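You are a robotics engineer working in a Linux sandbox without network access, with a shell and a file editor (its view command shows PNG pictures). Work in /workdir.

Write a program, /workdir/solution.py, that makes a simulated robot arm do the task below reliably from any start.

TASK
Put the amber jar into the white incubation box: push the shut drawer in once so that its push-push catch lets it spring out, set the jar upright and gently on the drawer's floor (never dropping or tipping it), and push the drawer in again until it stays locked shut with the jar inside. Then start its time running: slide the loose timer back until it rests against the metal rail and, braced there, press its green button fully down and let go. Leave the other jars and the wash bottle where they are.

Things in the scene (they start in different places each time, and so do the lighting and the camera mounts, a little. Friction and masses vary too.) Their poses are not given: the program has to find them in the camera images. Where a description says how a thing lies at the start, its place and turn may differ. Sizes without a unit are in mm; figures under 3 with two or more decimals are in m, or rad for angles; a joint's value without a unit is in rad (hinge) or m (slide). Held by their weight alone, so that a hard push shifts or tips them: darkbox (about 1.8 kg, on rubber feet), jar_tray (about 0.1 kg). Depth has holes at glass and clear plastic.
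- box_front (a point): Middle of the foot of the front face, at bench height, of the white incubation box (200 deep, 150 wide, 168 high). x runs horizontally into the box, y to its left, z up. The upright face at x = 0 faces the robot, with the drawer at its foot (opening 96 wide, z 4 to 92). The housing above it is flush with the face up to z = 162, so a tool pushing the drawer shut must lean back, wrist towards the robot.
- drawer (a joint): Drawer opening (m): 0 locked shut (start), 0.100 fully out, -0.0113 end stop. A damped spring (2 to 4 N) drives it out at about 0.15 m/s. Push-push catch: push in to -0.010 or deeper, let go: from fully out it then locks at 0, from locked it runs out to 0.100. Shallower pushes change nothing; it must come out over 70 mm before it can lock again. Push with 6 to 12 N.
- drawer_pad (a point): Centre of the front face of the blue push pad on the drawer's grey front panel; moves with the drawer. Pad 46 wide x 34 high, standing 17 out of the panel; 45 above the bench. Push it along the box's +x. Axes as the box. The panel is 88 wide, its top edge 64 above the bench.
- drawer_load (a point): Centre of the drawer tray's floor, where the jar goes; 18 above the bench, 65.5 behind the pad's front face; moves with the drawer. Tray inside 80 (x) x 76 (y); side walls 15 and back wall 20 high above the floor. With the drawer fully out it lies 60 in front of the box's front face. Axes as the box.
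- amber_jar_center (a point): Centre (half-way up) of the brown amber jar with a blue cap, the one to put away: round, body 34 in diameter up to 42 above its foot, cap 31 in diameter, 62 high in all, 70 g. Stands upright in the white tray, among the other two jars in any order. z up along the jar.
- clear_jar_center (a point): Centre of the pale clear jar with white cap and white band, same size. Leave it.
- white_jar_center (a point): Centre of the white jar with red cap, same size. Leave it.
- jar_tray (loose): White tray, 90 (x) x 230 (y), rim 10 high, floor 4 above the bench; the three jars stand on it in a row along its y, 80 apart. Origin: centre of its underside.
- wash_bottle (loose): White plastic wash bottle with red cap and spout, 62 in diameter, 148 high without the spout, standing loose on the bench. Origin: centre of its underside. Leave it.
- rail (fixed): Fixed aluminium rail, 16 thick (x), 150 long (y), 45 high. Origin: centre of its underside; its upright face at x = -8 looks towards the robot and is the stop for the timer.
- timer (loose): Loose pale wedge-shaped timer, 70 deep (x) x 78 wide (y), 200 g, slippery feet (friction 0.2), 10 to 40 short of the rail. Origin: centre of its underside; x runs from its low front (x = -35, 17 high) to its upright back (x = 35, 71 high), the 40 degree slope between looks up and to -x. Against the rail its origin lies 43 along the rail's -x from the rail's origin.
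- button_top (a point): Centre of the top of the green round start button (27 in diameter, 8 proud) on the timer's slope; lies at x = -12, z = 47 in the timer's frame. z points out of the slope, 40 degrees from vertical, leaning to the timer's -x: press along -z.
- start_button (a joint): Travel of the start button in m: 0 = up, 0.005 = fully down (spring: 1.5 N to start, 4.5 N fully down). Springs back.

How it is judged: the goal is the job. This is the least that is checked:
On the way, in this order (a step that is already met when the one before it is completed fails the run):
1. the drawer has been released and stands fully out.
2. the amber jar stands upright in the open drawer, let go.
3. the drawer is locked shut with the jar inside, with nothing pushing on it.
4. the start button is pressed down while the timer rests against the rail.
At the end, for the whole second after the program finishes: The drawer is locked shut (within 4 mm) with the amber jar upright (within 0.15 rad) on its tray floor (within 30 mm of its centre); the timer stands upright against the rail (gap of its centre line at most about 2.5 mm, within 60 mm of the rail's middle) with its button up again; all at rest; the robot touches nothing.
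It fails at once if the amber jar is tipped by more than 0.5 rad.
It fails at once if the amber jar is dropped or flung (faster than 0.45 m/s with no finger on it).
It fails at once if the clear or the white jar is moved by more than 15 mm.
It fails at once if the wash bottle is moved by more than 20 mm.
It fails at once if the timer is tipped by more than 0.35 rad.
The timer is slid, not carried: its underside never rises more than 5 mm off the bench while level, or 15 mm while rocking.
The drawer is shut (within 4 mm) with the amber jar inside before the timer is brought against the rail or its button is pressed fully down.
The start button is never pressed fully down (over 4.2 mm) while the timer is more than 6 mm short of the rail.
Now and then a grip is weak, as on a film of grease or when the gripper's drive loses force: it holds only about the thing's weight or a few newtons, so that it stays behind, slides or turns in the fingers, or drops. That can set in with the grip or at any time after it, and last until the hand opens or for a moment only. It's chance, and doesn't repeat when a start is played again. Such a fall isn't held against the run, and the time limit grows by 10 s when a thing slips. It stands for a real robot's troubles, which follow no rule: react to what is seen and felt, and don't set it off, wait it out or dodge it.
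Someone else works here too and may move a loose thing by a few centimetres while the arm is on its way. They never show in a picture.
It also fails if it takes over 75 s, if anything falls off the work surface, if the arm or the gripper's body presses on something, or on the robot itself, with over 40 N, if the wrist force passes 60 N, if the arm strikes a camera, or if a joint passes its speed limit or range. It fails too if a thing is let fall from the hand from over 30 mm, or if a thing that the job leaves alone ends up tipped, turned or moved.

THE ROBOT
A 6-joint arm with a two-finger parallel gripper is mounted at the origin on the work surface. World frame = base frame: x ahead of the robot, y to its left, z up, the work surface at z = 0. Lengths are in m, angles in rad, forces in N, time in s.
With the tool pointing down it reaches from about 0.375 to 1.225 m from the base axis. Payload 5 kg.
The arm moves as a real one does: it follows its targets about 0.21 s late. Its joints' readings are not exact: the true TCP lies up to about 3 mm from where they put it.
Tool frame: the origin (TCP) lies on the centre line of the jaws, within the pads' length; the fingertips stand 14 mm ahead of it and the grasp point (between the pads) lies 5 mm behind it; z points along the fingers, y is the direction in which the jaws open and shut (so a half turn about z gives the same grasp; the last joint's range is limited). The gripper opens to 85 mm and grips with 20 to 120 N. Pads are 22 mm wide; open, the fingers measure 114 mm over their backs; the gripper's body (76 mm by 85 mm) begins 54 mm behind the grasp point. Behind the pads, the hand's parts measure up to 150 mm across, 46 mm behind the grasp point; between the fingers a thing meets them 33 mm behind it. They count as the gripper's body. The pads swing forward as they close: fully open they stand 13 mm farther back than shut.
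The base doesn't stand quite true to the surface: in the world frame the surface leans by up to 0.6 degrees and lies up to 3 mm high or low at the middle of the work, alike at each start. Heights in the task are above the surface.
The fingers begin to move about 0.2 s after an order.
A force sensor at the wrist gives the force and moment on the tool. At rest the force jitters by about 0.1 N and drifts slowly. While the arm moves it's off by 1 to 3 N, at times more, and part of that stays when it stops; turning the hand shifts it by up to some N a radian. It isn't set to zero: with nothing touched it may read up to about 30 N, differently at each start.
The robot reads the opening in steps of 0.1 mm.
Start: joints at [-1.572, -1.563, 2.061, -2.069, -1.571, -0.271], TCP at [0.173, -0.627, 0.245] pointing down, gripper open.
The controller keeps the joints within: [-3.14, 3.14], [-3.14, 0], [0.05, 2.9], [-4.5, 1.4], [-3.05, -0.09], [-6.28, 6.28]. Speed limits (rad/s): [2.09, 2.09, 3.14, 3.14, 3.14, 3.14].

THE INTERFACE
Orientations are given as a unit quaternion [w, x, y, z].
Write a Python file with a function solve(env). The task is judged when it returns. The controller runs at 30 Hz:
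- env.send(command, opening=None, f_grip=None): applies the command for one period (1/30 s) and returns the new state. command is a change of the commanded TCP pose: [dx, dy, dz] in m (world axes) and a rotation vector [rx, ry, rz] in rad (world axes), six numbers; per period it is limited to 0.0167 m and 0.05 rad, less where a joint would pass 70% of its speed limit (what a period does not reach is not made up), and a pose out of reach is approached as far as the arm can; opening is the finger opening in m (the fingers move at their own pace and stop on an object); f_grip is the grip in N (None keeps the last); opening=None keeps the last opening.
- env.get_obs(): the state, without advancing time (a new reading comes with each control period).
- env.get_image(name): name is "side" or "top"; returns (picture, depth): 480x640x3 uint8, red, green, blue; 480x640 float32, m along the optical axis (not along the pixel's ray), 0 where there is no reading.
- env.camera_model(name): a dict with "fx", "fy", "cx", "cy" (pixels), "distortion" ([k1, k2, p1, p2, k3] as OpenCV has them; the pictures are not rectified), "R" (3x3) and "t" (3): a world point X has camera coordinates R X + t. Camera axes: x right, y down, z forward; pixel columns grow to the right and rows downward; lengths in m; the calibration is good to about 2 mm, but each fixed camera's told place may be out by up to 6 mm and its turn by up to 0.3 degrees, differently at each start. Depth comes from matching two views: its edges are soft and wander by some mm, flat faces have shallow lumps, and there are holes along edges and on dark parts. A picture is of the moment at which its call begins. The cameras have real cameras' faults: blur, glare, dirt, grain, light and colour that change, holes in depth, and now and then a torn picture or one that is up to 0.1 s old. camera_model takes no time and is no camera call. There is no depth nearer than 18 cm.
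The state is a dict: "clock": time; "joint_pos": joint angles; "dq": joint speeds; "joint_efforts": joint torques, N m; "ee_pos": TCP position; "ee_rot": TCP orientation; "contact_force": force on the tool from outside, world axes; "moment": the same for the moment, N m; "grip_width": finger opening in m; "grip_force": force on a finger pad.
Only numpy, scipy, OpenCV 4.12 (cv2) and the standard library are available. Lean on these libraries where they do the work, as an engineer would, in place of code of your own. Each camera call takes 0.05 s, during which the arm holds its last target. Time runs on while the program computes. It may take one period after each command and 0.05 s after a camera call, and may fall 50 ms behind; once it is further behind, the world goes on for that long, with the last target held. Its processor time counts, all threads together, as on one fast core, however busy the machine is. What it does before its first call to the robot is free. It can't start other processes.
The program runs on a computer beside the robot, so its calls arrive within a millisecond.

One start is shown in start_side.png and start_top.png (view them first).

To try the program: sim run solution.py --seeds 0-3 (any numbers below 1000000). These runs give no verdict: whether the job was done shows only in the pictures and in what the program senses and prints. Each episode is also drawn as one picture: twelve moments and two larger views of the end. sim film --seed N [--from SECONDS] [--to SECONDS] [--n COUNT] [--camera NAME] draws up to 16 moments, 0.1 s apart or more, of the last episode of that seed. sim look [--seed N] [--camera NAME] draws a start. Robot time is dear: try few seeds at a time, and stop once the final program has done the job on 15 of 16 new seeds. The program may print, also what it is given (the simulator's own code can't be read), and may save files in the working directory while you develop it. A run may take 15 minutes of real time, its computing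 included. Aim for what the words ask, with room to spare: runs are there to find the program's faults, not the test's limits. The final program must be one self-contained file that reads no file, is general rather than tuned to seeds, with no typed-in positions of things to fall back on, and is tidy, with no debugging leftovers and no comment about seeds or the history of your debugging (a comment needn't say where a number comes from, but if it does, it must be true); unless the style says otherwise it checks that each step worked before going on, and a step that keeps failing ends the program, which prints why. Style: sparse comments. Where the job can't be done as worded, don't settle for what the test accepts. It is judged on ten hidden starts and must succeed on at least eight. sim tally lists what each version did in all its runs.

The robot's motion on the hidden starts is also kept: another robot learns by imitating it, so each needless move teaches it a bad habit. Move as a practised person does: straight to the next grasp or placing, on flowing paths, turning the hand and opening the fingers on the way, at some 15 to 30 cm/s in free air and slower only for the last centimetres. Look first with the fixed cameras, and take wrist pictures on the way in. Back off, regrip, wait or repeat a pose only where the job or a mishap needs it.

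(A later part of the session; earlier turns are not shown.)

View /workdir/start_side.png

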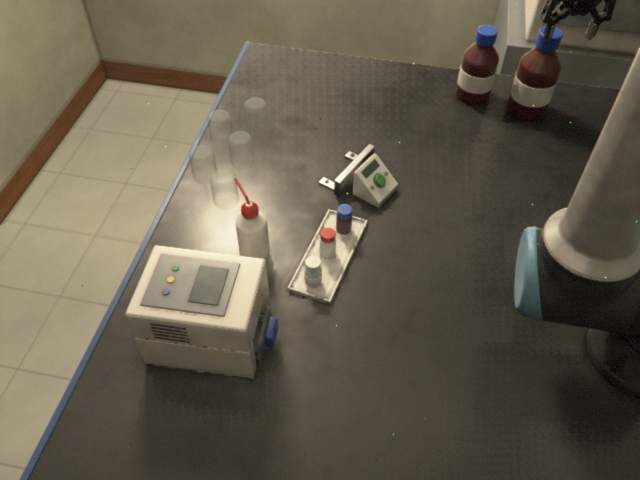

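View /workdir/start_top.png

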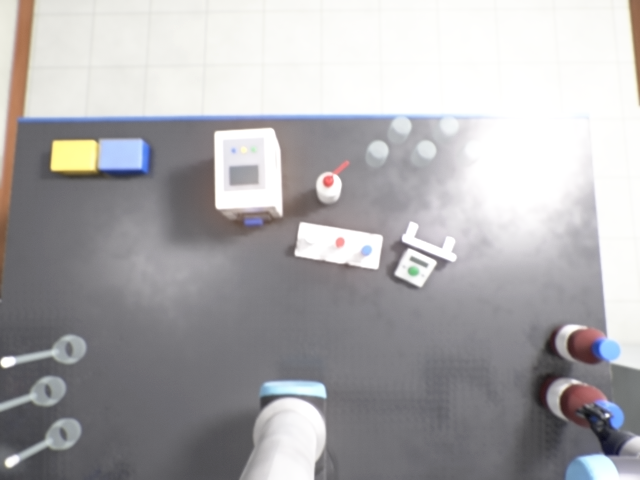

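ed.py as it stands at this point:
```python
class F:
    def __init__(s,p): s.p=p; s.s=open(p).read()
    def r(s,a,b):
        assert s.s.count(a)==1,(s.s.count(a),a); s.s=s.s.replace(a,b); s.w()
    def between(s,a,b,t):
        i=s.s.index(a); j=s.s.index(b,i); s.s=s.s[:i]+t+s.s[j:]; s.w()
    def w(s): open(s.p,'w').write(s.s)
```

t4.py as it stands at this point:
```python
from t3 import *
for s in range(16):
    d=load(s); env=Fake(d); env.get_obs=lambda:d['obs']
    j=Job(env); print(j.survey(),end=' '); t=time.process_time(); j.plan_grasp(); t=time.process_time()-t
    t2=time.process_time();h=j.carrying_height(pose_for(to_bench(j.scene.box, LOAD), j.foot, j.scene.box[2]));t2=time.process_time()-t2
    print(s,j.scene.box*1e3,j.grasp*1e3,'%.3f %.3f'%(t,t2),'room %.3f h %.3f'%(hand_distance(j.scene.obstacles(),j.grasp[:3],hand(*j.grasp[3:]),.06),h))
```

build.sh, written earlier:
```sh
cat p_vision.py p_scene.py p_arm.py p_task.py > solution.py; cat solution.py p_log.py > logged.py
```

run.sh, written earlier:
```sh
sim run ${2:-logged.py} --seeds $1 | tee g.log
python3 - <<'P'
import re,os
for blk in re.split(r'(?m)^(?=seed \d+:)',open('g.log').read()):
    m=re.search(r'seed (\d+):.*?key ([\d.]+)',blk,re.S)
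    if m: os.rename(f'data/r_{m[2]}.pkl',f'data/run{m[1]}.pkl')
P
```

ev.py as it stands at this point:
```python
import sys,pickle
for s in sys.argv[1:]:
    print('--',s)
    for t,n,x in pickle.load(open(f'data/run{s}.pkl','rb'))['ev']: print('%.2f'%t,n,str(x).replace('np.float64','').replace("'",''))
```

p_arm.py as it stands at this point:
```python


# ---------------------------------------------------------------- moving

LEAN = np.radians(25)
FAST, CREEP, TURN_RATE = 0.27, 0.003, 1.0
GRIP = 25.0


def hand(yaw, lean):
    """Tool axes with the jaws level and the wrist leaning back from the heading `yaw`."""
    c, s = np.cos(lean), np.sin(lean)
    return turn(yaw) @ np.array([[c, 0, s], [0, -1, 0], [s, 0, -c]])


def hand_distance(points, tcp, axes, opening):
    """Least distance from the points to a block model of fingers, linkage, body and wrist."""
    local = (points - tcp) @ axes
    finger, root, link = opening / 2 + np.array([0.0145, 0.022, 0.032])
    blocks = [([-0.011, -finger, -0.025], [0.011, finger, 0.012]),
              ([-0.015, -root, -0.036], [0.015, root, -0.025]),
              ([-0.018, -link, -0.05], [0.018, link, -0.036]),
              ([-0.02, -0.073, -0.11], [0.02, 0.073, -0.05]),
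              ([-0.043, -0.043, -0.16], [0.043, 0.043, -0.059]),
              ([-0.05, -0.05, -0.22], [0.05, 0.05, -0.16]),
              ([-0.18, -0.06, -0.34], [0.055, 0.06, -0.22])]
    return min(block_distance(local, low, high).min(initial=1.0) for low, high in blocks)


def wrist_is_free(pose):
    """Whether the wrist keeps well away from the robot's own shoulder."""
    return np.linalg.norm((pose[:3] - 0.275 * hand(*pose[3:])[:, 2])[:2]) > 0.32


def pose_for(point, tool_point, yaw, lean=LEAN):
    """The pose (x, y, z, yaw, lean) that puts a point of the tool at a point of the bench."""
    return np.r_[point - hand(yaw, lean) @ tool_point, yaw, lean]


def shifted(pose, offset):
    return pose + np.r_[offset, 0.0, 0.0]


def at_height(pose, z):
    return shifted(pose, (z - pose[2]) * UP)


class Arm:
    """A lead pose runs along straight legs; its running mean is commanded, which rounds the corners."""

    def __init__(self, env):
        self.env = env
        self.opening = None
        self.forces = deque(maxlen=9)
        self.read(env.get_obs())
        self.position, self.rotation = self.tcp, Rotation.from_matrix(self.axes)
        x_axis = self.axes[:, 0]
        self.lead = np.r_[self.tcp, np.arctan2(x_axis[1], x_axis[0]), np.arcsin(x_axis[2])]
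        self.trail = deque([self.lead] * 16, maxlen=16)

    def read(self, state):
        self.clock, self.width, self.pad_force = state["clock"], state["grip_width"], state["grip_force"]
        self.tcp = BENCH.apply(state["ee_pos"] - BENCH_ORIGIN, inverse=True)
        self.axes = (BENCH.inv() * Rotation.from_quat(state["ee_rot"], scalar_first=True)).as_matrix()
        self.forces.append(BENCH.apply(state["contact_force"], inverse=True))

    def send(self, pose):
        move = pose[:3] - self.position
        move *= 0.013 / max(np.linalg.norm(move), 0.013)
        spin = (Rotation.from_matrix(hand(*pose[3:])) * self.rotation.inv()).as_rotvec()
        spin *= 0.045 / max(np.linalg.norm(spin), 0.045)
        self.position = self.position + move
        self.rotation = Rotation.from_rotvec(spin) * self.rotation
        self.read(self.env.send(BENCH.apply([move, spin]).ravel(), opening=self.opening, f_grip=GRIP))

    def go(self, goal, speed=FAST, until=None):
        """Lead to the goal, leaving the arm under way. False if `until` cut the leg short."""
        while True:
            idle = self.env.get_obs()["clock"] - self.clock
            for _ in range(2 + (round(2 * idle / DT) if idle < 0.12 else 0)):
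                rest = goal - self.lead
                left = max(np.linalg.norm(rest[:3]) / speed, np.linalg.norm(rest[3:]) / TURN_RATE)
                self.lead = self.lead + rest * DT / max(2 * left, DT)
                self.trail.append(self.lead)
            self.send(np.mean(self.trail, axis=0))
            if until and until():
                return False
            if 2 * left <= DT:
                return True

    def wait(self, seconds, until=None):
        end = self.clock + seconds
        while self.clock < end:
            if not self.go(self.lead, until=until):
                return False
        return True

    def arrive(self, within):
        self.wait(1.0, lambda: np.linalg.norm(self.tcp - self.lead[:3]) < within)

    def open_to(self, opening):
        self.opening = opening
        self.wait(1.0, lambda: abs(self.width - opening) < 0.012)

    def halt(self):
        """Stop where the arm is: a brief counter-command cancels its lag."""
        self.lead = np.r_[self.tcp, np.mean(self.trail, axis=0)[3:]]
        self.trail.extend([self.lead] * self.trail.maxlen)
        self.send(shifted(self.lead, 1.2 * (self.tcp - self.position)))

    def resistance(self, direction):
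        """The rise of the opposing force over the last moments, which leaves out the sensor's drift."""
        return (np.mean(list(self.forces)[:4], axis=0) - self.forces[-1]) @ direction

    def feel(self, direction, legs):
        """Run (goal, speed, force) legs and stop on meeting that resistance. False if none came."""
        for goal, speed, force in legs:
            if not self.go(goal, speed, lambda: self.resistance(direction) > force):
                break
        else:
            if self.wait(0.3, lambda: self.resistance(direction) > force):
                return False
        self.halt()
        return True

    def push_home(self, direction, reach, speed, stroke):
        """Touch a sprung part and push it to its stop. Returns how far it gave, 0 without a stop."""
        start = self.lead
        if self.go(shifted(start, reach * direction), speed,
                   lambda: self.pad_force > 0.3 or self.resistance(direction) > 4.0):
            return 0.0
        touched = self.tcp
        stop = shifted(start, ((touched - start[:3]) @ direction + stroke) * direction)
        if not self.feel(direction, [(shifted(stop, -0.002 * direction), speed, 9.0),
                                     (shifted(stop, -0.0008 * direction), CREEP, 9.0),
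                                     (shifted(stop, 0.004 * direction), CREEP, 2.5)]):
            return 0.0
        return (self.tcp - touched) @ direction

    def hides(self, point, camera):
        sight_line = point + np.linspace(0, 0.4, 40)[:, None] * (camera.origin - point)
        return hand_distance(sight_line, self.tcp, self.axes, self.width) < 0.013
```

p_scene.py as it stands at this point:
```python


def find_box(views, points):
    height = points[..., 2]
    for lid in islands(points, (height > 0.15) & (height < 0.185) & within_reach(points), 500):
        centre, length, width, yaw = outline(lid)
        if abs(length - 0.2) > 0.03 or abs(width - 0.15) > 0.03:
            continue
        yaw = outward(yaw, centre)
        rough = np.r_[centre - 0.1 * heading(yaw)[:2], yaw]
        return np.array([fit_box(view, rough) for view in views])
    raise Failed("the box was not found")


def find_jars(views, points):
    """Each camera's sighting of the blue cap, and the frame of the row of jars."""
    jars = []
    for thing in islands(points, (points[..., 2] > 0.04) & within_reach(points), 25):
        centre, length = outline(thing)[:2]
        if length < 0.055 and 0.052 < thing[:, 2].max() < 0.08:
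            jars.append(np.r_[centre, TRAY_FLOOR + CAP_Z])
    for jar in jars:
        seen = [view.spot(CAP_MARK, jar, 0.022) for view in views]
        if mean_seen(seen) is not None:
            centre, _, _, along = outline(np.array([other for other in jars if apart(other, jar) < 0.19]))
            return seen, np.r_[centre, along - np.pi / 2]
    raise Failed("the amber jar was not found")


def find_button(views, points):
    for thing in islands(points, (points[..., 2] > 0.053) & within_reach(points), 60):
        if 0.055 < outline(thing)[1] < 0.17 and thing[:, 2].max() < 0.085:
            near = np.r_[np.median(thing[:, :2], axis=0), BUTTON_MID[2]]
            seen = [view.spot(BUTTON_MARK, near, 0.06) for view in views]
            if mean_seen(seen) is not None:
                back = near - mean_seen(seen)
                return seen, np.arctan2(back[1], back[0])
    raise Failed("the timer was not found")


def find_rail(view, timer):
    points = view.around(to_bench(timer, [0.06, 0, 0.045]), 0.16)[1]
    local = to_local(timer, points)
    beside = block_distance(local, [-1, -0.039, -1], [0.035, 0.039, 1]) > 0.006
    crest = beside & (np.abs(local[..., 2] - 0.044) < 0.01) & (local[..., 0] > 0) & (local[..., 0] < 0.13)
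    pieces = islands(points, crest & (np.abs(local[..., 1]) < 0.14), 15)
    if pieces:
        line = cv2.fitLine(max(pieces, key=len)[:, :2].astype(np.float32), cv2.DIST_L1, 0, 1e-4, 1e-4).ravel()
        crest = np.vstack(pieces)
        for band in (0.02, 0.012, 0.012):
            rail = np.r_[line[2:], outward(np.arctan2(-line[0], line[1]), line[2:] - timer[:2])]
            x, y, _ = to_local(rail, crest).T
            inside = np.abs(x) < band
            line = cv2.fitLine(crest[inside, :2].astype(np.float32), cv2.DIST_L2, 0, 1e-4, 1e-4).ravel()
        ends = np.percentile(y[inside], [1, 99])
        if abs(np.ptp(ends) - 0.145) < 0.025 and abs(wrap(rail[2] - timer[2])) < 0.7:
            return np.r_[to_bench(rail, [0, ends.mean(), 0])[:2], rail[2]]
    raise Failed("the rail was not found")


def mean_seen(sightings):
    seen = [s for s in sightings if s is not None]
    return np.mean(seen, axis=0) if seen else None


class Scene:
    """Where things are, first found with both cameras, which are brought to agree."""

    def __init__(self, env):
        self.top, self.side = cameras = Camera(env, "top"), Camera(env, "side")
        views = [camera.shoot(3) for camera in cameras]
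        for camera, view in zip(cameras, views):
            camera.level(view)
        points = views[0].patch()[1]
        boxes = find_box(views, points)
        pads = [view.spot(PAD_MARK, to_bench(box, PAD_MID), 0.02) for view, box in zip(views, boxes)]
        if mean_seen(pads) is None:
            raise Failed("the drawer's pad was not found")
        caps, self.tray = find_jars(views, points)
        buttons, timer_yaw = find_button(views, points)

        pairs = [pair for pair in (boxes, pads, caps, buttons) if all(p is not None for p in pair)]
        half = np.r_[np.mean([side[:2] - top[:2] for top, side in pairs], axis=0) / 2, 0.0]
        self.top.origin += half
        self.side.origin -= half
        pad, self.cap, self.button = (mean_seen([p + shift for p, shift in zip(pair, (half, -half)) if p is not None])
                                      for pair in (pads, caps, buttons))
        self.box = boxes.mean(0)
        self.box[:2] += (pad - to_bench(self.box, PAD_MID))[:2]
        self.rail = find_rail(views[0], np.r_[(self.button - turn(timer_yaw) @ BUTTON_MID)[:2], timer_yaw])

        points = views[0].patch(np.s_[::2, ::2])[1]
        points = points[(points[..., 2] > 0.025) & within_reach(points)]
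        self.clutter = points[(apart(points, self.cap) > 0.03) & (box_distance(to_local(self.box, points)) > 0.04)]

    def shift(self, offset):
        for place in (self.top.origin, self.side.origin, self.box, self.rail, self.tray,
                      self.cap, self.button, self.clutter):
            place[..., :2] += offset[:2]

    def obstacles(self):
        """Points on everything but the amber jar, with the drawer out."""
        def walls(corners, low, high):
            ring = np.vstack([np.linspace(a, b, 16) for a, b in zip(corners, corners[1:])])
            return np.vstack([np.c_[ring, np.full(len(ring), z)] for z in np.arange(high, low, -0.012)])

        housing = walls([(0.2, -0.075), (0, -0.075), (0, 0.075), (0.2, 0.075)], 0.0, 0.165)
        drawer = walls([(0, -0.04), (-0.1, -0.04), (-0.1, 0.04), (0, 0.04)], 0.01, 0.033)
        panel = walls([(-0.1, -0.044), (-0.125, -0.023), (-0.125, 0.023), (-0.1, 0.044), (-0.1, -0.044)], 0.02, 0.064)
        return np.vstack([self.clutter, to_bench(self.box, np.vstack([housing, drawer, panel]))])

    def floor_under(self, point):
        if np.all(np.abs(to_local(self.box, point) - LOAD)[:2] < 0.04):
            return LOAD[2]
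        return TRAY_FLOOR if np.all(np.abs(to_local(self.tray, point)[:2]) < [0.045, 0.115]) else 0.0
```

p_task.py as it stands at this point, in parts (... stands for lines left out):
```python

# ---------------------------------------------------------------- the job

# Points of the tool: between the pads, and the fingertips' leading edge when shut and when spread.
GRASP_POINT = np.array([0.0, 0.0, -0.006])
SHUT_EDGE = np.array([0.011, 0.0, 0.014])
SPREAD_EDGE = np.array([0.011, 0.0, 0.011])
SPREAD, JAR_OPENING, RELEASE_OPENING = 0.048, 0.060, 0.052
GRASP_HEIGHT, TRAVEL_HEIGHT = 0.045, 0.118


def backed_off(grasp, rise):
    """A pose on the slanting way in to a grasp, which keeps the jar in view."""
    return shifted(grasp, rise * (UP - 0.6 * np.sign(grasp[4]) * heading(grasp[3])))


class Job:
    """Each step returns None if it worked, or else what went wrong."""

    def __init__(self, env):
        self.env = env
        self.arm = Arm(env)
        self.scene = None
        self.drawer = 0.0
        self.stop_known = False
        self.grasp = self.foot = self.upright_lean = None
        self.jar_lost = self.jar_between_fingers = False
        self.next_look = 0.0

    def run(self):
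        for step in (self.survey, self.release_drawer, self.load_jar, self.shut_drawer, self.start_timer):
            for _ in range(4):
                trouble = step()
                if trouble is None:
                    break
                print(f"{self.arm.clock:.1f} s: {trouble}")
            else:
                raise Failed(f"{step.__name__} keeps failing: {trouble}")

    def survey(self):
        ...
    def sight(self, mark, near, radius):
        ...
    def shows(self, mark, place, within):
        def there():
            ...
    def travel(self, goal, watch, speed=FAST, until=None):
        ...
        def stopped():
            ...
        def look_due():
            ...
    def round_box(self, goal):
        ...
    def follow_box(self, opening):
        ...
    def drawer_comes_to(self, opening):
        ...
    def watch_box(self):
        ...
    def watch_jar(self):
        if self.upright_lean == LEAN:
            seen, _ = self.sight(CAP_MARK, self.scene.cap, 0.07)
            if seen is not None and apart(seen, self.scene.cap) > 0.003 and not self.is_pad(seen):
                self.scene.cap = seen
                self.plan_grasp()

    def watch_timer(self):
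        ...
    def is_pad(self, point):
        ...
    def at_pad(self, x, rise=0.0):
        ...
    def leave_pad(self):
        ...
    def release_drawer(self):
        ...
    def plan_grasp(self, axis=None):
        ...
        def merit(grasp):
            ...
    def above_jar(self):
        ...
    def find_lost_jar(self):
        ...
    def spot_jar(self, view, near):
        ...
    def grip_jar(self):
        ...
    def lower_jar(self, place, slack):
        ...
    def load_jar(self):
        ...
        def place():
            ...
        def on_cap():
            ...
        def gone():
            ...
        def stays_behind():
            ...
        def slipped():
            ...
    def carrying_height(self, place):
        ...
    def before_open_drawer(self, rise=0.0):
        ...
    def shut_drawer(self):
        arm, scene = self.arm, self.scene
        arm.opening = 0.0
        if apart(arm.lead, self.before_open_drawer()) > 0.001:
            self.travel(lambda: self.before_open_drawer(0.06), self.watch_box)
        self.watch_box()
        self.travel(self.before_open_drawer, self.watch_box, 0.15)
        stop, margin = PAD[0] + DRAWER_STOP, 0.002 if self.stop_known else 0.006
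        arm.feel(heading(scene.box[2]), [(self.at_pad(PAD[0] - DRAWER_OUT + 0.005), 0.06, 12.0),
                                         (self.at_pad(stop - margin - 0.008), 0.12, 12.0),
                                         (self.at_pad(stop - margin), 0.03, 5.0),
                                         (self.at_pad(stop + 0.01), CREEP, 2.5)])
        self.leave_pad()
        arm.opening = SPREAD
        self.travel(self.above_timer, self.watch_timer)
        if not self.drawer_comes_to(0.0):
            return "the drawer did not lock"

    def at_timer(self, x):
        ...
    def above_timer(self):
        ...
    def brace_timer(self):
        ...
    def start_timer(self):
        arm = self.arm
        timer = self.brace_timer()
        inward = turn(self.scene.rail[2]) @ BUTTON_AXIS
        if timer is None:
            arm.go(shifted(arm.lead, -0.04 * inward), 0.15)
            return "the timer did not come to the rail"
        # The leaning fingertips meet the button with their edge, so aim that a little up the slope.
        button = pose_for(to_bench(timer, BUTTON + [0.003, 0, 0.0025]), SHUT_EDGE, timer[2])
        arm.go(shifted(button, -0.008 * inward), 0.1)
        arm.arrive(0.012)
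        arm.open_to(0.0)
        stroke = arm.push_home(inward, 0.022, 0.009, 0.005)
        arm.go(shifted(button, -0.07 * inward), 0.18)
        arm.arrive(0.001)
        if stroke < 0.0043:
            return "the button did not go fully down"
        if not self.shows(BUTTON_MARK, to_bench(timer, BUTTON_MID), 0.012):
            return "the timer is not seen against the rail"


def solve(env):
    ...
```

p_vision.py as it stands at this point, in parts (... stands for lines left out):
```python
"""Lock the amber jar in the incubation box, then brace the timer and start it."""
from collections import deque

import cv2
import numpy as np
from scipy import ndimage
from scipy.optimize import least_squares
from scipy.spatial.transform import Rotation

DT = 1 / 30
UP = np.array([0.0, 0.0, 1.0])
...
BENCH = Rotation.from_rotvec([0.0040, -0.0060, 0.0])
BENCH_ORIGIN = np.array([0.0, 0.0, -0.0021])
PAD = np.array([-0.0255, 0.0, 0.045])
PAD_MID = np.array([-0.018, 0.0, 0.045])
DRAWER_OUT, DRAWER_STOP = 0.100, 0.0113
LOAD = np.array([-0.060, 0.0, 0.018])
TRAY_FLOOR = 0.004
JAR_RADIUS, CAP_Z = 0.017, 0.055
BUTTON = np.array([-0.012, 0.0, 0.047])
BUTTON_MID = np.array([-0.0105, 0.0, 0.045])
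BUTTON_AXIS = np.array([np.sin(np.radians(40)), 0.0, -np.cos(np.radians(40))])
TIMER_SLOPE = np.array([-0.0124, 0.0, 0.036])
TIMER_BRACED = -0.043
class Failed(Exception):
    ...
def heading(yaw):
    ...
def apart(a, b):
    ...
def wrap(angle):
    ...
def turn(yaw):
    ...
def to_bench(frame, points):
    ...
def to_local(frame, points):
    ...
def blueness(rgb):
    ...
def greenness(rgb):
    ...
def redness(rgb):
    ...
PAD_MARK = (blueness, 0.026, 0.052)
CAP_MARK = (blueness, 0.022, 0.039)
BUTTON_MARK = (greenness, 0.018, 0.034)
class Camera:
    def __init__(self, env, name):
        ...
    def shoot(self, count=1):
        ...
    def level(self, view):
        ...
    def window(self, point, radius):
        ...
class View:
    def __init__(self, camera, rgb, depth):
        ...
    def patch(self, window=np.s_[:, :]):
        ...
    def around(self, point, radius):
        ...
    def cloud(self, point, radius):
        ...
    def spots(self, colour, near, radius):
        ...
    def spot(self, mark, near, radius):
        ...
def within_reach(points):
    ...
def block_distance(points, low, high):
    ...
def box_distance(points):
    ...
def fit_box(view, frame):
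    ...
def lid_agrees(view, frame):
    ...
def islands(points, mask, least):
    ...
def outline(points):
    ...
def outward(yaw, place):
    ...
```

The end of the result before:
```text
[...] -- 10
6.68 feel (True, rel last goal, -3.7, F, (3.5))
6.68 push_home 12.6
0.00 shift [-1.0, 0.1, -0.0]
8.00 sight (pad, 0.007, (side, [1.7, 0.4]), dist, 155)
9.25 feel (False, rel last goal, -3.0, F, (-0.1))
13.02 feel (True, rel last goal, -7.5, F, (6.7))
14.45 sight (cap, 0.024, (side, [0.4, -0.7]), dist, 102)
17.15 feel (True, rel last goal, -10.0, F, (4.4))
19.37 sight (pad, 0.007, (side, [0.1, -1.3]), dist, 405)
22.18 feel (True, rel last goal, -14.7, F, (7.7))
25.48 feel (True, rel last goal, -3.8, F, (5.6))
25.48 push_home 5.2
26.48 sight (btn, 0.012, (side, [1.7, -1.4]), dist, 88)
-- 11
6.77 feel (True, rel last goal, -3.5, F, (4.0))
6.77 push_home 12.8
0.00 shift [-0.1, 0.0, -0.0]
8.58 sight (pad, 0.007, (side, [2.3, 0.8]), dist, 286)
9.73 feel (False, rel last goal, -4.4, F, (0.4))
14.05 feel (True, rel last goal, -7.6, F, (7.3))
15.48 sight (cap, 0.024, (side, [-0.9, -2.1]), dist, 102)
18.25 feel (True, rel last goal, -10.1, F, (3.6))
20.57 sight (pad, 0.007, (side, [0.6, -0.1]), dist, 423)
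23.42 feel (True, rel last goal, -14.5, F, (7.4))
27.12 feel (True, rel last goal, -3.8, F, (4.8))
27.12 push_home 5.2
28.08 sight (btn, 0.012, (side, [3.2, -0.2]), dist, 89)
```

```bash
cd /workdir; cat > plot.py <<'E'
import sys,pickle,numpy as np,cv2
rows=[]
for s in sys.argv[1:]:
    L=pickle.load(open(f'data/run{s}.pkl','rb'))['L']
    t=np.array([o['clock'] for o,_,_ in L]);p=np.array([o['ee_pos'] for o,_,_ in L]);f=np.array([o['contact_force'] for o,_,_ in L]);f-=f[0]
    v=np.r_[0,np.linalg.norm(np.diff(p,axis=0),axis=1)/np.diff(t)]
    im=np.full((420,1900,3),255,np.uint8);k=1880/t[-1]
    for x in range(int(t[-1])+1): cv2.line(im,(int(x*k),0),(int(x*k),420),(225,)*3);cv2.putText(im,str(x),(int(x*k),415),0,.4,(0,0,0))
    for y in range(0,400,50): cv2.line(im,(0,400-y),(1900,400-y),(225,)*3)
    for y,c in((v*1e3,(0,0,0)),(p[:,2]*1e3,(255,0,0)),(-f[:,0]*10,(0,0,255)),(f[:,2]*10,(255,0,255)),(np.array([o['grip_width'] for o,_,_ in L])*2e3,(0,160,0)),(np.array([o['grip_force'] for o,_,_ in L])*10,(0,180,255))):
        cv2.polylines(im,[np.c_[t*k,400-y].astype(np.int32)],False,c)
    rows.append(im)
cv2.imwrite('pics/p.png',np.vstack(rows))
E
python3 plot.py 7 9 6
cat > mkdrop.sh <<'E'
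# usage: mkdrop.sh delay duration opening
cat logged.py > drop.py; cat >> drop.py <<P
_send=_Log.send
def _s(s,c,opening=None,f_grip=None):
    o=s.env.get_obs()
    if not hasattr(s,'t0') and o['grip_force']>15 and o['grip_width']>.02: s.t0=o['clock']+$1
    if hasattr(s,'t0') and s.t0<=o['clock']<s.t0+$2 and opening==0: opening=$3
    return _send(s,c,opening,f_grip)
_Log.send=_s
P
E
sh mkdrop.sh 1.35 0.3 0.04; sh run.sh 12 drop.py; python3 ev.py 12 | grep -v "0.06,"
```

View /workdir/pics/p.png

```text
seed 12: ran (15.82 s, 0.23 s of it while the program computed)
  peaks (forces smoothed over 0.04 s; joint_speed as a share of its limit): {'wrist_N': 10.87, 'joint_speed': 0.42}
  printed:
    12.8 s: the jar slipped out of the fingers
    Stopped: there is no room to grasp the amber jar
    key 0.085947
seed 12 drawn, picture: /workdir/pics/film_34_12.png
1 run
-- 12
7.06 feel (True, rel last goal, -3.8, F, (3.8))
7.06 push_home 12.5
0.00 shift [-1.2, 0.1, -0.0]
7.06 plan_grasp ([525.4, -100.1, 43.6, -61.9, 436.3], [614.5, 281.8, -61.9], stop, np.True_)
8.49 sight (cap, 0.07, (side, [0.8, -0.1]), dist, 223)
8.71 sight (cap, 0.07, (top, [-0.5, 0.8]), dist, 173)
8.93 sight (cap, 0.07, (top, [-0.5, 0.8]), dist, 123)
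9.01 sight (pad, 0.007, (side, [-0.9, -0.1]), dist, 318)
9.12 sight (cap, 0.07, (side, [0.8, -0.3]), dist, 88)
9.34 sight (cap, 0.07, (side, [0.9, -0.2]), dist, 66)
10.16 feel (False, rel last goal, -4.4, F, (-0.3))
10.56 carrying_height 137.7
13.57 spot_jar (array([0.53197269, 0.22740077, 0.017     ]), array([-8.62974239e-02,  9.96269419e-01, -3.40768056e-15]))
13.74 spot_jar (array([0.53205008, 0.22729171, 0.017     ]), array([-0.08674124,  0.99623088,  0.        ]))
```

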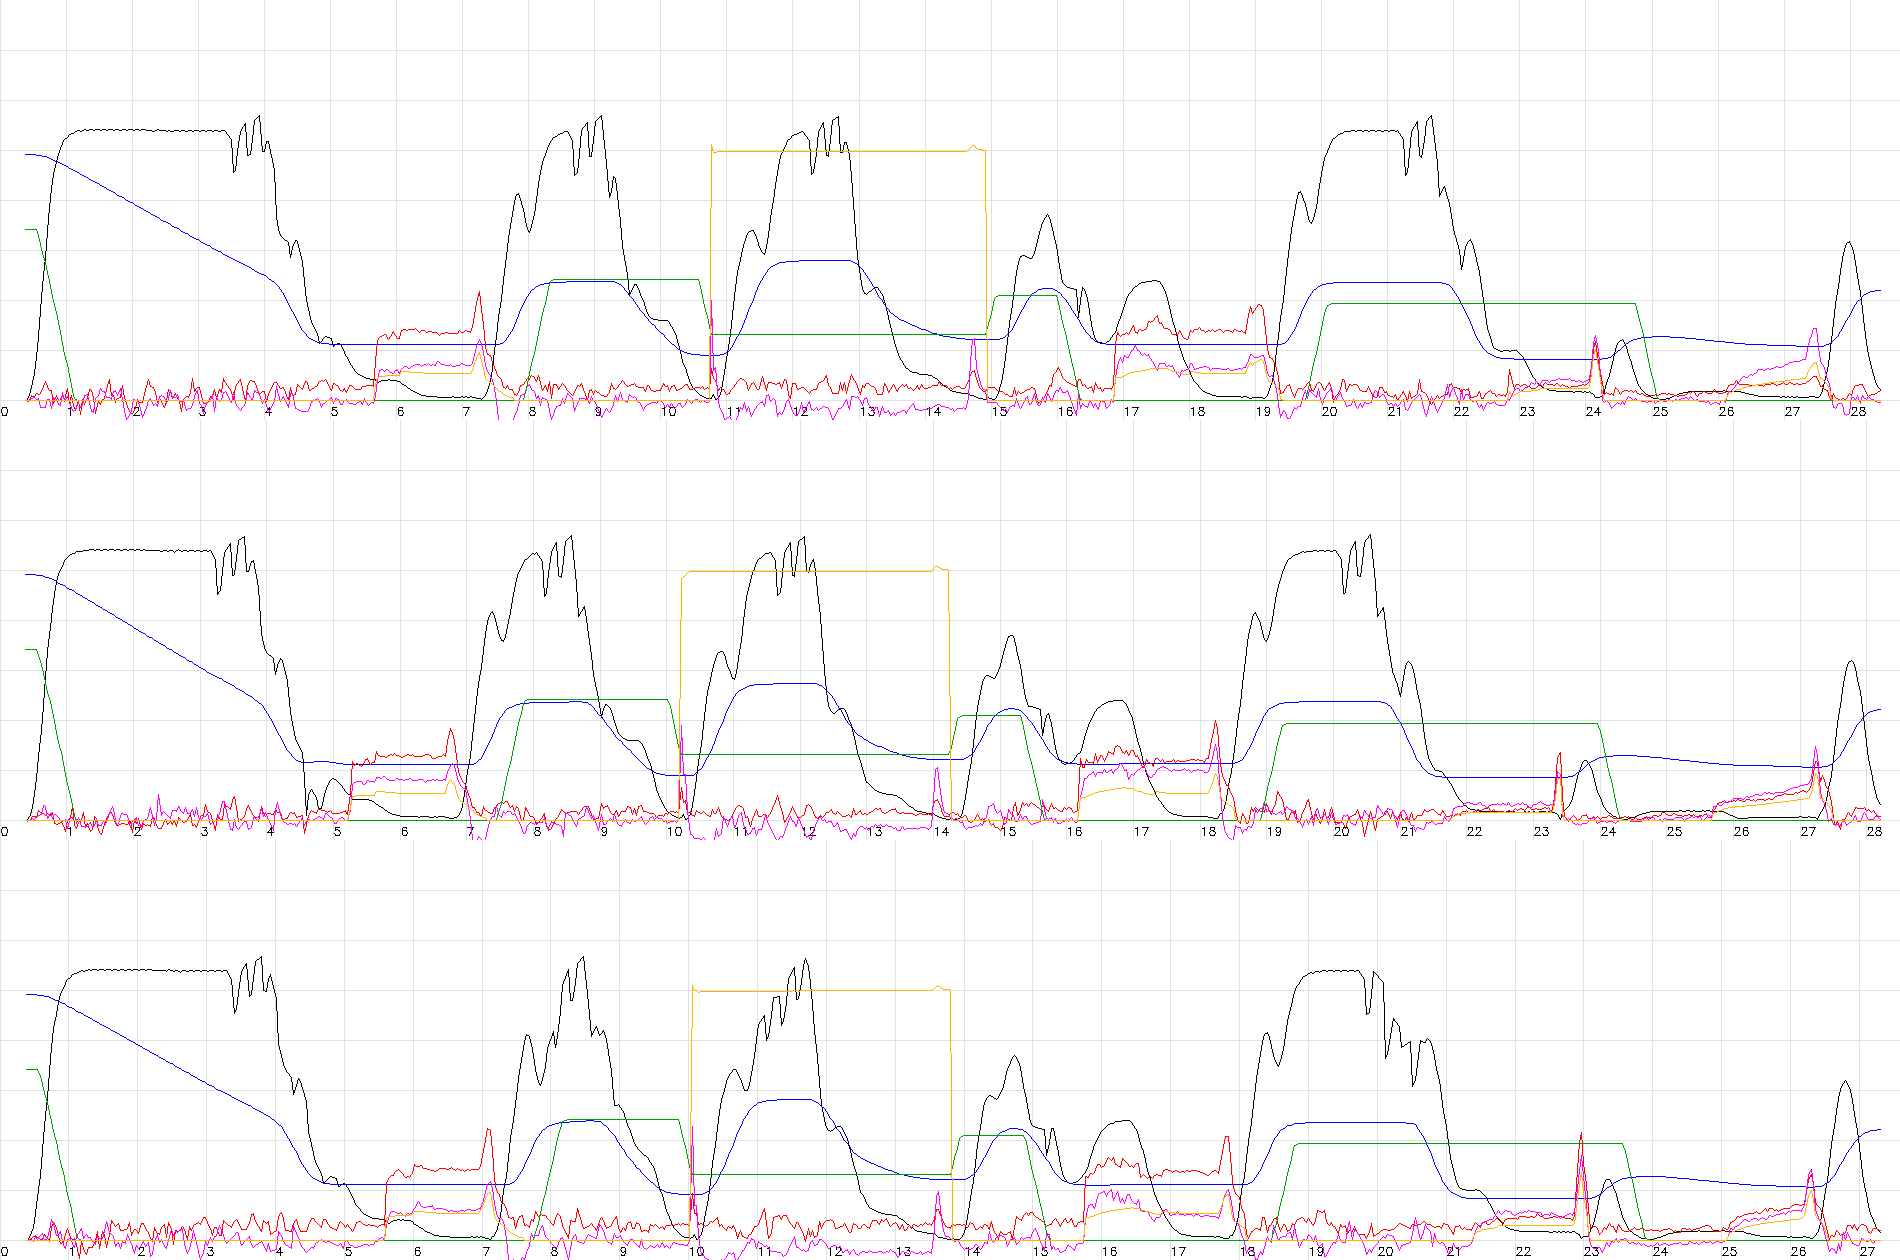

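View /workdir/pics/film_34_12.png

```bash
cd /workdir; sed -n '/def plan_grasp/,/def before_open_drawer/p' p_task.py; sed -n '/def resistance/,/def hides/p' p_arm.py
```

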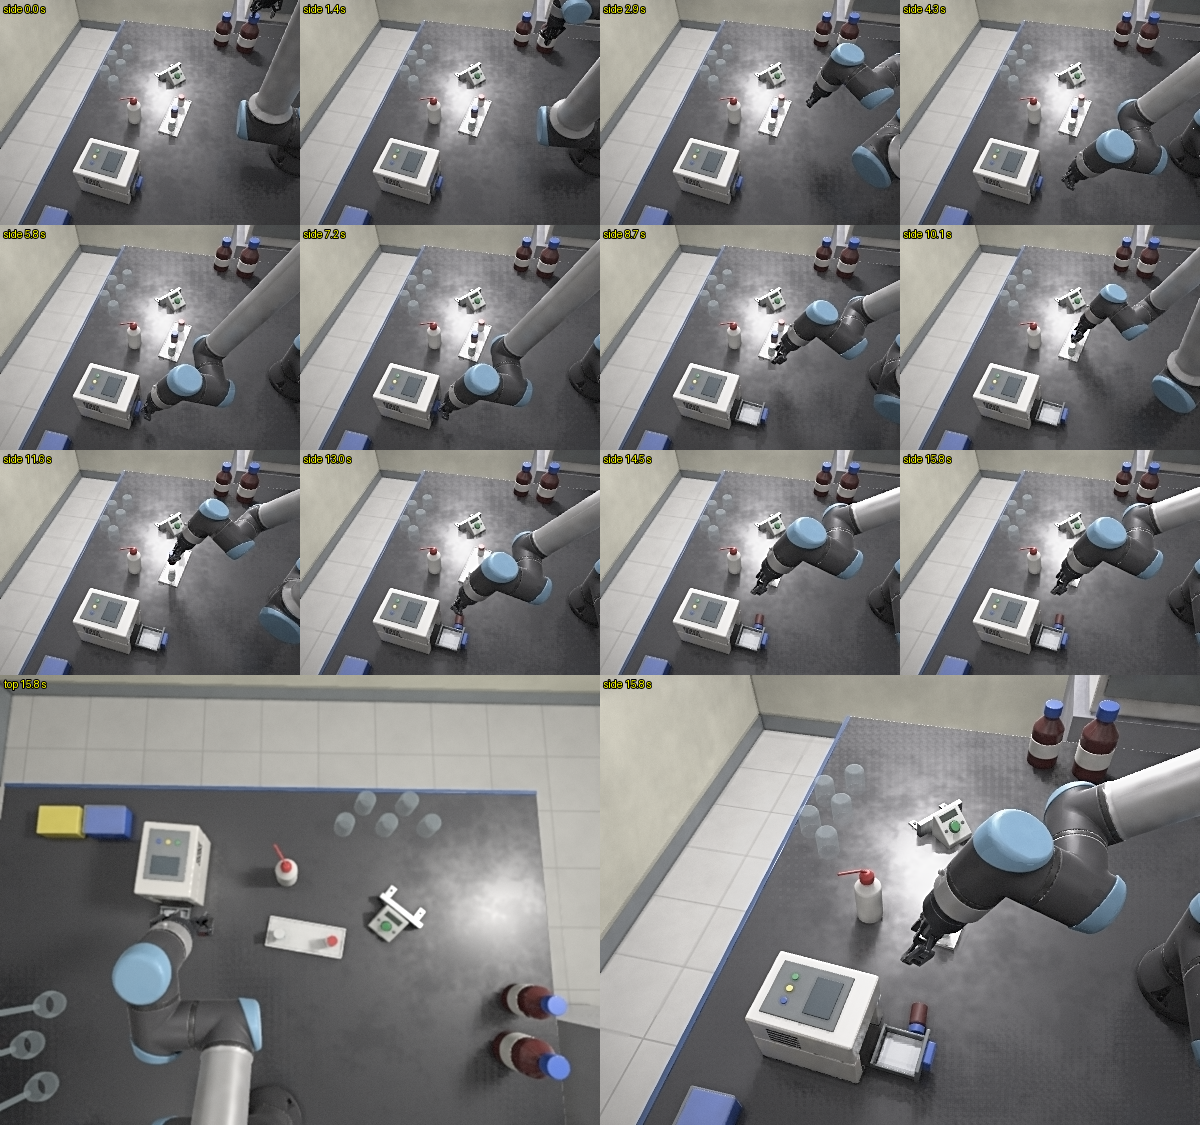

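```text
    def plan_grasp(self, axis=None):
        """Choose a grasp with room round it; `axis` (foot to cap) is given if the jar lies."""
        scene = self.scene
        if axis is None:
            foot, righting = scene.cap - CAP_Z * UP, 0.0
            turns = sorted(np.arange(-7, 8) * 0.2, key=abs)
            grasps = [pose_for(foot + GRASP_HEIGHT * UP, GRASP_POINT, scene.box[2] + t) for t in turns]
        else:
            foot, righting = scene.cap - CAP_Z * axis, np.pi / 2
            lowest_corner = SHUT_EDGE * [-1, 0, 1]
            grasps = [pose_for(foot + 0.031 * axis - 0.0115 * UP, lowest_corner, np.arctan2(axis[1], axis[0]), -lean)
                      for lean in np.radians([45, 55, 40])]
        obstacles = scene.obstacles()
        obstacles = obstacles[apart(obstacles, scene.cap) < (0.13 if axis is None else 0.25)]

        def merit(grasp):
            room = min(hand_distance(obstacles, backed_off(grasp, rise)[:3], hand(*grasp[3:]), JAR_OPENING)
                       for rise in (0.0, 0.03))
            return room > 0 and wrist_is_free(grasp), min(room, 0.015) - 0.008 * np.abs(grasp - grasps[0])[3:].sum()

        best = max(grasps, key=merit)
        if not merit(best)[0]:
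            raise Failed("there is no room to grasp the amber jar")
        self.grasp, self.upright_lean = best, best[4] + righting
        self.foot = (foot - best[:3]) @ hand(*best[3:])

    def above_jar(self):
        return backed_off(self.grasp, max(TRAVEL_HEIGHT - self.grasp[2], 0.075))

    def find_lost_jar(self):
        arm, scene = self.arm, self.scene
        near = arm.tcp
        arm.opening = JAR_OPENING
        above = at_height(arm.lead, 0.24)
        arm.go(above)
        for camera, aside in ((scene.side, 0.03), (scene.top, 0.25)):
            arm.go(shifted(above, [0, -aside, 0]))
            arm.arrive(0.02)
            before, misses = None, 0
            for _ in range(20):
                found = self.spot_jar(camera.shoot(2), near)
                if found and before and apart(found[0], before[0]) < 0.002:
                    scene.cap = found[0]
                    return self.plan_grasp(found[1])
                before, misses = found, misses + (found is None)
                if misses > 3:
                    break
                arm.wait(0.15)
        raise Failed("the amber jar was lost and is not to be seen at rest")

    def spot_jar(self, view, near):
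        """The cap's centre and, if the jar lies, its axis."""
        for floor in (LOAD[2], TRAY_FLOOR, 0.0):
            for height in (CAP_Z, JAR_RADIUS):
                for cap, size in view.spots(blueness, np.r_[near[:2], floor + height], 0.25):
                    if not 0.013 < size < 0.04 or self.is_pad(cap) or self.scene.floor_under(cap) < floor:
                        continue
                    if height == CAP_Z:
                        return cap, None
                    body = view.spot((redness, 0.015, 0.055), cap, 0.055)
                    if body is not None and apart(body, cap) > 0.015:
                        return cap, (cap - body) / apart(cap, body)
        return None

    def grip_jar(self):
        arm = self.arm
        arm.opening = JAR_OPENING
        if not self.jar_between_fingers:
            self.travel(self.above_jar, self.watch_jar)
            self.travel(lambda: backed_off(self.grasp, 0.035), self.watch_jar, 0.14)
        if arm.feel(-UP, [(self.grasp, 0.08, 8.0)]):
            return False
        arm.opening = 0.0
        arm.wait(0.9, lambda: arm.pad_force > 0.7 * GRIP or arm.width < 0.02)
        return 0.027 < arm.width < 0.038

    def lower_jar(self, place, slack):
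        """Feel for the floor, which the jar may meet up to `slack` early, and let go."""
        arm = self.arm
        legs = [(slack, 0.12, 6.0), (0.003, 0.025, 3.0), (-0.007, 0.006, 1.5)]
        arm.feel(-UP, [(shifted(place, rise * UP), speed, force) for rise, speed, force in legs
                       if place[2] + rise < arm.lead[2]])
        arm.open_to(RELEASE_OPENING)

    def load_jar(self):
        arm, scene = self.arm, self.scene
        if self.jar_lost:
            self.find_lost_jar()
            if self.upright_lean == LEAN and apart(scene.cap, to_bench(scene.box, LOAD)) < 0.02:
                return None
        gripped = self.grip_jar()
        self.jar_lost, self.jar_between_fingers = True, False
        if not gripped:
            arm.open_to(JAR_OPENING)
            return "the fingers missed the jar"

        def place():
            return pose_for(to_bench(scene.box, LOAD), self.foot, scene.box[2], self.upright_lean)

        def on_cap():
            return arm.width < 0.0314

        def gone():
            return arm.width < 0.02

        def stays_behind():
            return (on_cap() or arm.pad_force < 0.4 * GRIP) and apart(arm.tcp, self.grasp) < 0.004

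        def slipped():
            return gone() or stays_behind()

        height = self.carrying_height(place())
        if not slipped():
            arm.go(at_height(self.grasp, height), 0.18, slipped)
        self.travel(lambda: at_height(place(), height), self.watch_box, until=slipped)
        if slipped():
            arm.halt()
            arm.wait(0.2)
            if gone():
                return "the jar slipped out of the fingers"
            self.lower_jar(self.grasp, 0.045)
            self.jar_lost, self.jar_between_fingers = False, True
            return "the grip on the jar was weak"

        self.lower_jar(place(), 0.045 if on_cap() else 0.022)
        arm.go(shifted(place(), 0.055 * UP - 0.02 * heading(scene.box[2])), 0.18)
        arm.go(self.before_open_drawer(0.055), 0.2)
        arm.opening = 0.0
        arm.go(self.before_open_drawer(), 0.15)
        if not self.shows(CAP_MARK, to_bench(scene.box, LOAD + CAP_Z * UP), 0.024):
            return "the jar does not stand in the drawer"

    def carrying_height(self, place):
        """Tool height at which the jar's foot clears all that stands near its way."""
        points = self.scene.obstacles()
        way = np.linspace(self.grasp[:2], place[:2], 20)
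        below = points[(apart(points[:, None], way).min(1) < 0.045) & (points[:, 2] < 0.08), 2]
        return below.max(initial=0.038) + 0.03 + place[2] - LOAD[2]

    def before_open_drawer(self, rise=0.0):
    def resistance(self, direction):
        """The rise of the opposing force over the last moments, which leaves out the sensor's drift."""
        return (np.mean(list(self.forces)[:4], axis=0) - self.forces[-1]) @ direction

    def feel(self, direction, legs):
        """Run (goal, speed, force) legs and stop on meeting that resistance. False if none came."""
        for goal, speed, force in legs:
            if not self.go(goal, speed, lambda: self.resistance(direction) > force):
                break
        else:
            if self.wait(0.3, lambda: self.resistance(direction) > force):
                return False
        self.halt()
        return True

    def push_home(self, direction, reach, speed, stroke):
        """Touch a sprung part and push it to its stop. Returns how far it gave, 0 without a stop."""
        start = self.lead
        if self.go(shifted(start, reach * direction), speed,
                   lambda: self.pad_force > 0.3 or self.resistance(direction) > 4.0):
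            return 0.0
        touched = self.tcp
        stop = shifted(start, ((touched - start[:3]) @ direction + stroke) * direction)
        if not self.feel(direction, [(shifted(stop, -0.002 * direction), speed, 9.0),
                                     (shifted(stop, -0.0008 * direction), CREEP, 9.0),
                                     (shifted(stop, 0.004 * direction), CREEP, 2.5)]):
            return 0.0
        return (self.tcp - touched) @ direction

    def hides(self, point, camera):
```

```bash
cd /workdir; python3 - <<'E'
from ed import F
f=F('p_arm.py')
f.r("self.forces = deque(maxlen=9)","self.forces, self.pad_forces = deque(maxlen=9), deque(maxlen=6)")
f.r('''inverse=True))

    def send''','''inverse=True))
        self.pad_forces.append(self.pad_force)

    def send''')
f.between("    def feel(","    def push_home(",'''    def pads_pressed(self):
        return self.pad_forces[-1] - self.pad_forces[0] > 0.7

    def feel(self, direction, legs, until=None):
        """Run (goal, speed, force) legs and stop on meeting that resistance. False if none came."""
        def met():
            return self.resistance(direction) > force or (until is not None and until())

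        for goal, speed, force in legs:
            if not self.go(goal, speed, met):
                break
        else:
            if self.wait(0.3, met):
                return False
        self.halt()
        return True

''')
f.between("        touched = self.tcp\n","    def hides(",'''        touched = self.tcp

        def given():
            return (self.tcp - touched) @ direction

        stop = shifted(start, ((touched - start[:3]) @ direction + stroke) * direction)
        legs = [(shifted(stop, -0.0018 * direction), speed, 9.0), (shifted(stop, -0.0008 * direction), CREEP, 9.0),
                (shifted(stop, 0.003 * direction), CREEP, 3.0)]
        return given() if self.feel(direction, legs, lambda: given() > 0.7 * stroke and self.pads_pressed()) else 0.0

''')
f=F('p_scene.py')
f.between("    def floor_under(","\n        return TRAY","""    def floor_under(self, point, margin=0.0):
        if np.all(np.abs(to_local(self.box, point) - LOAD)[:2] - margin < 0.04):
            return LOAD[2]""")
f.r("[:2]) < [0.045, 0.115])","[:2]) - margin < [0.045, 0.115])")
f=F('p_task.py')
f.r("GRASP_HEIGHT, TRAVEL_HEIGHT = 0.045, 0.118","GRASP_HEIGHT, TRAVEL_HEIGHT, ABOVE_ALL = 0.045, 0.118, 0.24\n# Below these openings the fingers hold only the cap, or nothing.\nON_CAP, EMPTY = 0.0314, 0.02")
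f.r("SPREAD, JAR_OPENING, RELEASE_OPENING = 0.048, 0.060, 0.052","SPREAD, JAR_OPENING, NARROW_OPENING = 0.048, 0.060, 0.050")
f.r('''

class Job:''','''

def lying_grasp(cap, yaw, lean, along=0.023):
    """A grasp on a jar that lies with its cap towards `yaw`; a negative lean puts the wrist over the cap."""
    tips = cap + (along - CAP_Z) * heading(yaw) + (0.011 * abs(np.sin(lean)) - 0.0115) * UP
    return pose_for(tips, SHUT_EDGE * UP, wrap(yaw), lean)


def room_round(grasp, obstacles, opening):
    if not wrist_is_free(grasp):
        return -1.0
    near = obstacles[apart(obstacles, grasp) < (0.13 if grasp[4] == LEAN else 0.33)]
    return min(hand_distance(near, backed_off(grasp, rise)[:3], hand(*grasp[3:]), opening) for rise in (0.0, 0.03))


class Job:''')
f.r("0.6 * np.sign(grasp[4]) * heading","np.clip(1.4 * grasp[4], -0.6, 0.6) * heading")
f.r("        self.grasp = self.foot = self.upright_lean = None\n","        self.grasp = self.foot = self.lying_yaw = None\n")
f.r("        if self.upright_lean == LEAN:\n            seen","        if self.lying_yaw is None:\n            seen")
f.between("    def plan_grasp(","    def spot_jar(",'''    def plan_grasp(self):
        scene, yaw = self.scene, self.lying_yaw
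        obstacles = scene.obstacles()
        if yaw is None:
            foot = scene.cap - CAP_Z * UP
            choices = [(pose_for(foot + GRASP_HEIGHT * UP, GRASP_POINT, scene.box[2] + t), 0.008 * abs(t))
                       for t in np.linspace(-1.4, 1.4, 15)]
        else:
            foot = scene.cap - CAP_Z * heading(yaw)
            choices = [(lying_grasp(scene.cap, yaw, RIGHTING_LEAN), -0.009)]
            choices += [(lying_grasp(scene.cap, yaw, lean, along), 0.002 * abs(lean))
                        for lean in (-0.4, 0.0, 0.4, 0.7) for along in (0.028, 0.014)]
        rooms = [min(room_round(grasp, obstacles, self.jar_opening()), 0.015) for grasp, _ in choices]
        if max(rooms) <= 0:
            raise Failed("there is no room to grasp the amber jar")
        merits = [room - cost if room > 0 else -1.0 for room, (_, cost) in zip(rooms, choices)]
        self.grasp = choices[np.argmax(merits)][0]
        self.foot = (foot - self.grasp[:3]) @ hand(*self.grasp[3:])

    def jar_opening(self):
        return JAR_OPENING if self.lying_yaw is None else NARROW_OPENING

    def above_jar(self):
        return backed_off(self.grasp, max(TRAVEL_HEIGHT - self.grasp[2], 0.075))

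    def find_lost_jar(self):
        arm, scene = self.arm, self.scene
        near = arm.tcp
        above = at_height(arm.lead, ABOVE_ALL)
        arm.go(above)
        for camera, aside in ((scene.side, 0.03), (scene.top, 0.25)):
            arm.go(shifted(above, [0, -aside, 0]))
            arm.arrive(0.02)
            before, misses = None, 0
            for _ in range(30):
                found = self.spot_jar(camera.shoot(2), near)
                if found and before and apart(found[0], before[0]) < 0.0012:
                    scene.cap, self.lying_yaw = found
                    return
                before, misses = found, misses + (found is None)
                if misses > 3:
                    break
                arm.wait(0.25)
        raise Failed("the amber jar was lost and is not to be seen at rest")

''')
f.r('if the jar lies, its axis."""','if the jar lies, the way its cap points."""')
f.r("return cap, (cap - body) / apart(cap, body)","return cap, np.arctan2(cap[1] - body[1], cap[0] - body[0])")
f.between("    def grip_jar(","    def carrying_height(",'''    def grip_jar(self):
        arm, standing = self.arm, self.lying_yaw is None
        arm.opening = self.jar_opening()
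        if not self.jar_between_fingers:
            if self.jar_lost:
                arm.go(at_height(self.above_jar(), ABOVE_ALL), 0.18)
            self.travel(self.above_jar, self.watch_jar)
            self.travel(lambda: backed_off(self.grasp, 0.035), self.watch_jar, 0.14)
        blocked = arm.feel(-UP, [(self.grasp, 0.03 if self.jar_lost else 0.08, 7.0)])
        self.jar_lost, self.jar_between_fingers = True, False
        if blocked:
            if standing or arm.tcp[2] > self.grasp[2] + 0.007:
                return False
            arm.go(shifted(arm.lead, 0.002 * UP), 0.03)
        arm.opening = 0.0
        arm.wait(0.7, lambda: arm.pad_force > 0.7 * GRIP or arm.width < EMPTY)
        if 0.027 < arm.width < 0.038:
            return True
        arm.open_to(self.jar_opening())
        return False

    def set_jar_down(self, place):
        """Feel for the floor, which a jar that has slid in the fingers meets early, and let go."""
        arm = self.arm
        while (held := arm.width) > EMPTY:
            legs = [(0.045 if held < ON_CAP else 0.02, 0.12, 6.0), (0.003, 0.025, 3.0), (-0.009, 0.005, 1.5)]
            arm.feel(-UP, [(shifted(place, rise * UP), speed, force) for rise, speed, force in legs
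                           if rise < 0 or place[2] + rise < arm.lead[2]], lambda: arm.width < held - 0.0015)
            if arm.width >= held - 0.0015:
                break
            arm.wait(0.2)
        arm.open_to(NARROW_OPENING)

    def lay_jar_in_the_open(self):
        """Move the held, lying jar to where the hand has room to stand it up."""
        arm, scene = self.arm, self.scene
        obstacles = scene.obstacles()
        for distance, swing, bearing in product((0.06, 0.11, 0.17), (0, 0.8, -0.8, 1.6, -1.6), range(8)):
            cap = np.r_[(scene.cap + distance * heading(bearing * np.pi / 4))[:2], JAR_RADIUS]
            yaw = self.grasp[3] + swing
            place = pose_for(cap - CAP_Z * heading(yaw), self.foot, yaw, self.grasp[4])
            if scene.floor_under(place[:3], 0.045) == 0 and all(
                    room_round(pose, obstacles, NARROW_OPENING) > 0.025
                    for pose in (lying_grasp(cap, yaw, RIGHTING_LEAN), place)):
                break
        else:
            raise Failed("there is no free place to stand the amber jar up")
        arm.go(at_height(self.grasp, ABOVE_ALL))
        arm.go(at_height(place, ABOVE_ALL), 0.18)
        self.set_jar_down(place)

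    def load_jar(self):
        arm, scene = self.arm, self.scene
        if self.jar_lost:
            self.find_lost_jar()
            if self.lying_yaw is None and apart(scene.cap, to_bench(scene.box, LOAD)) < 0.024:
                return None
            self.plan_grasp()
        if not self.grip_jar():
            return "the fingers missed the jar"
        standing = self.lying_yaw is None
        if not standing and self.grasp[4] != RIGHTING_LEAN:
            self.lay_jar_in_the_open()
            return "the fallen jar lay too close to other things"

        def place():
            if standing:
                return pose_for(to_bench(scene.box, LOAD), self.foot, scene.box[2])
            return pose_for(to_bench(scene.box, LOAD + [0.006, 0, 0]), self.foot, scene.box[2],
                            RIGHTING_LEAN + np.pi / 2)

        def slipped():
            weak = arm.width < ON_CAP or arm.pad_force < 0.4 * GRIP
            return arm.width < EMPTY or (weak and apart(arm.tcp, self.grasp) < 0.004)

        height = self.carrying_height(place()) if standing else ABOVE_ALL
        if not slipped():
            arm.go(at_height(self.grasp, height), 0.18, slipped)
        self.travel(lambda: at_height(place(), height), self.watch_box, FAST if standing else 0.15, slipped)
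        if slipped():
            arm.halt()
            arm.wait(0.2)
            if arm.width < EMPTY:
                return "the jar slipped out of the fingers"
            self.set_jar_down(self.grasp)
            self.jar_between_fingers = standing and arm.tcp[2] < self.grasp[2] + 0.034
            self.jar_lost = not self.jar_between_fingers
            return "the grip on the jar was weak"

        self.set_jar_down(place())
        arm.go(shifted(place(), 0.055 * UP - 0.02 * heading(scene.box[2])), 0.18)
        arm.go(self.before_open_drawer(0.055), 0.2)
        arm.opening = 0.0
        arm.go(self.before_open_drawer(), 0.15)
        if not self.shows(CAP_MARK, to_bench(scene.box, LOAD + CAP_Z * UP), 0.024):
            return "the jar does not stand in the drawer"

''')
f.r('''        arm.feel(heading(scene.box[2]), [(self.at_pad(PAD[0] - DRAWER_OUT + 0.005), 0.06, 12.0),
                                         (self.at_pad(stop - margin - 0.008), 0.12, 12.0),
                                         (self.at_pad(stop - margin), 0.03, 5.0),
                                         (self.at_pad(stop + 0.01), CREEP, 2.5)])
''','''        legs = [(PAD[0] - DRAWER_OUT + 0.005, 0.06, 12.0), (stop - margin - 0.008, 0.12, 12.0),
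                (stop - margin, 0.03, 6.0), (stop + margin, CREEP, 4.0)]
        arm.feel(heading(scene.box[2]), [(self.at_pad(x), speed, force) for x, speed, force in legs],
                 lambda: apart(arm.tcp, self.at_pad(stop)) < margin and arm.pads_pressed())
''')
f.r("for _ in range(4):\n                trouble","for _ in range(5):\n                trouble")
f.r("BUTTON + [0.003, 0, 0.0025]","BUTTON + [0.0035, 0, 0.003]")
f=F('p_arm.py'); f.r("LEAN = np.radians(25)","LEAN, RIGHTING_LEAN = np.radians([25, -55])")
f=F('p_vision.py'); f.r("import deque\n","import deque\nfrom itertools import product\n")
E
sh build.sh; python3 t4.py | head -3;  sh mkdrop.sh 1.35 0.3 0.04; sh run.sh 12 drop.py; python3 ev.py 12 | grep -v "0.06,"
```

```text
None 0 [ 629.3  163.5 -122.7] [ 659.6 -173.    43.6 -122.7  436.3] 0.006 0.002 room 0.014 h 0.139
None 1 [645.3 178.2 129. ] [ 555.3 -159.1   43.6 -271.   436.3] 0.005 0.002 room 0.017 h 0.140
None 2 [ 636.2  138.9 -103.2] [633.1  -7.9  43.6 696.8 436.3] 0.008 0.002 room 0.013 h 0.139
seed 12: stopped at 7.10 s: the program stopped with an error, or used up its computing time (7.1 s, 0.07 s of it while the program computed)
  peaks (forces smoothed over 0.04 s; joint_speed as a share of its limit): {'wrist_N': 9.1, 'joint_speed': 0.42}
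  printed:
    Traceback (most recent call last):
      File "/workdir/drop.py", line 930, in solve
        try: _solve(e)
             ~~~~~~^^^
      File "/workdir/drop.py", line 898, in solve
        job.run()
        ~~~~~~~^^
      File "/workdir/drop.py", line 540, in run
        trouble = step()
      File "/workdir/drop.py", line 656, in release_drawer
        stroke = arm.push_home(heading(scene.box[2]), 0.05, 0.02, DRAWER_STOP + 0.001)
      File "/workdir/drop.py", line 918, in g
        r=f(self,*a,**k); arm=getattr(self,'arm',self); EV.append((arm.clock,name,fmt(self,r,*a))); return r
      File "/workdir/drop.py", line 487, in push_home
        return given() if self.feel(direction, legs, lambda: given() > 0.7 * stroke and self.pads_pressed()) else 0.0
                          ~~~~~~~~~^^^^^^^^^^^^^^^^^^^^^^^^^^^^^^^^^^^^^^^^^^^^^^^^^^^^^^^^^^^^^^^^^^^^^^^^^
      File "/workdir/drop.py", line 918, in g
        r=f(self,*a,**k); arm=getattr(self,'arm',self); EV.append((arm.clock,name,fmt(self,r,*a))); return r
                                                                                  ~~~^^^^^^^^^^^
    TypeError: <lambda>() takes 4 positional arguments but 5 were given
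    key 0.085947
seed 12 drawn, picture: /workdir/pics/film_35_12.png
1 run
-- 12
```

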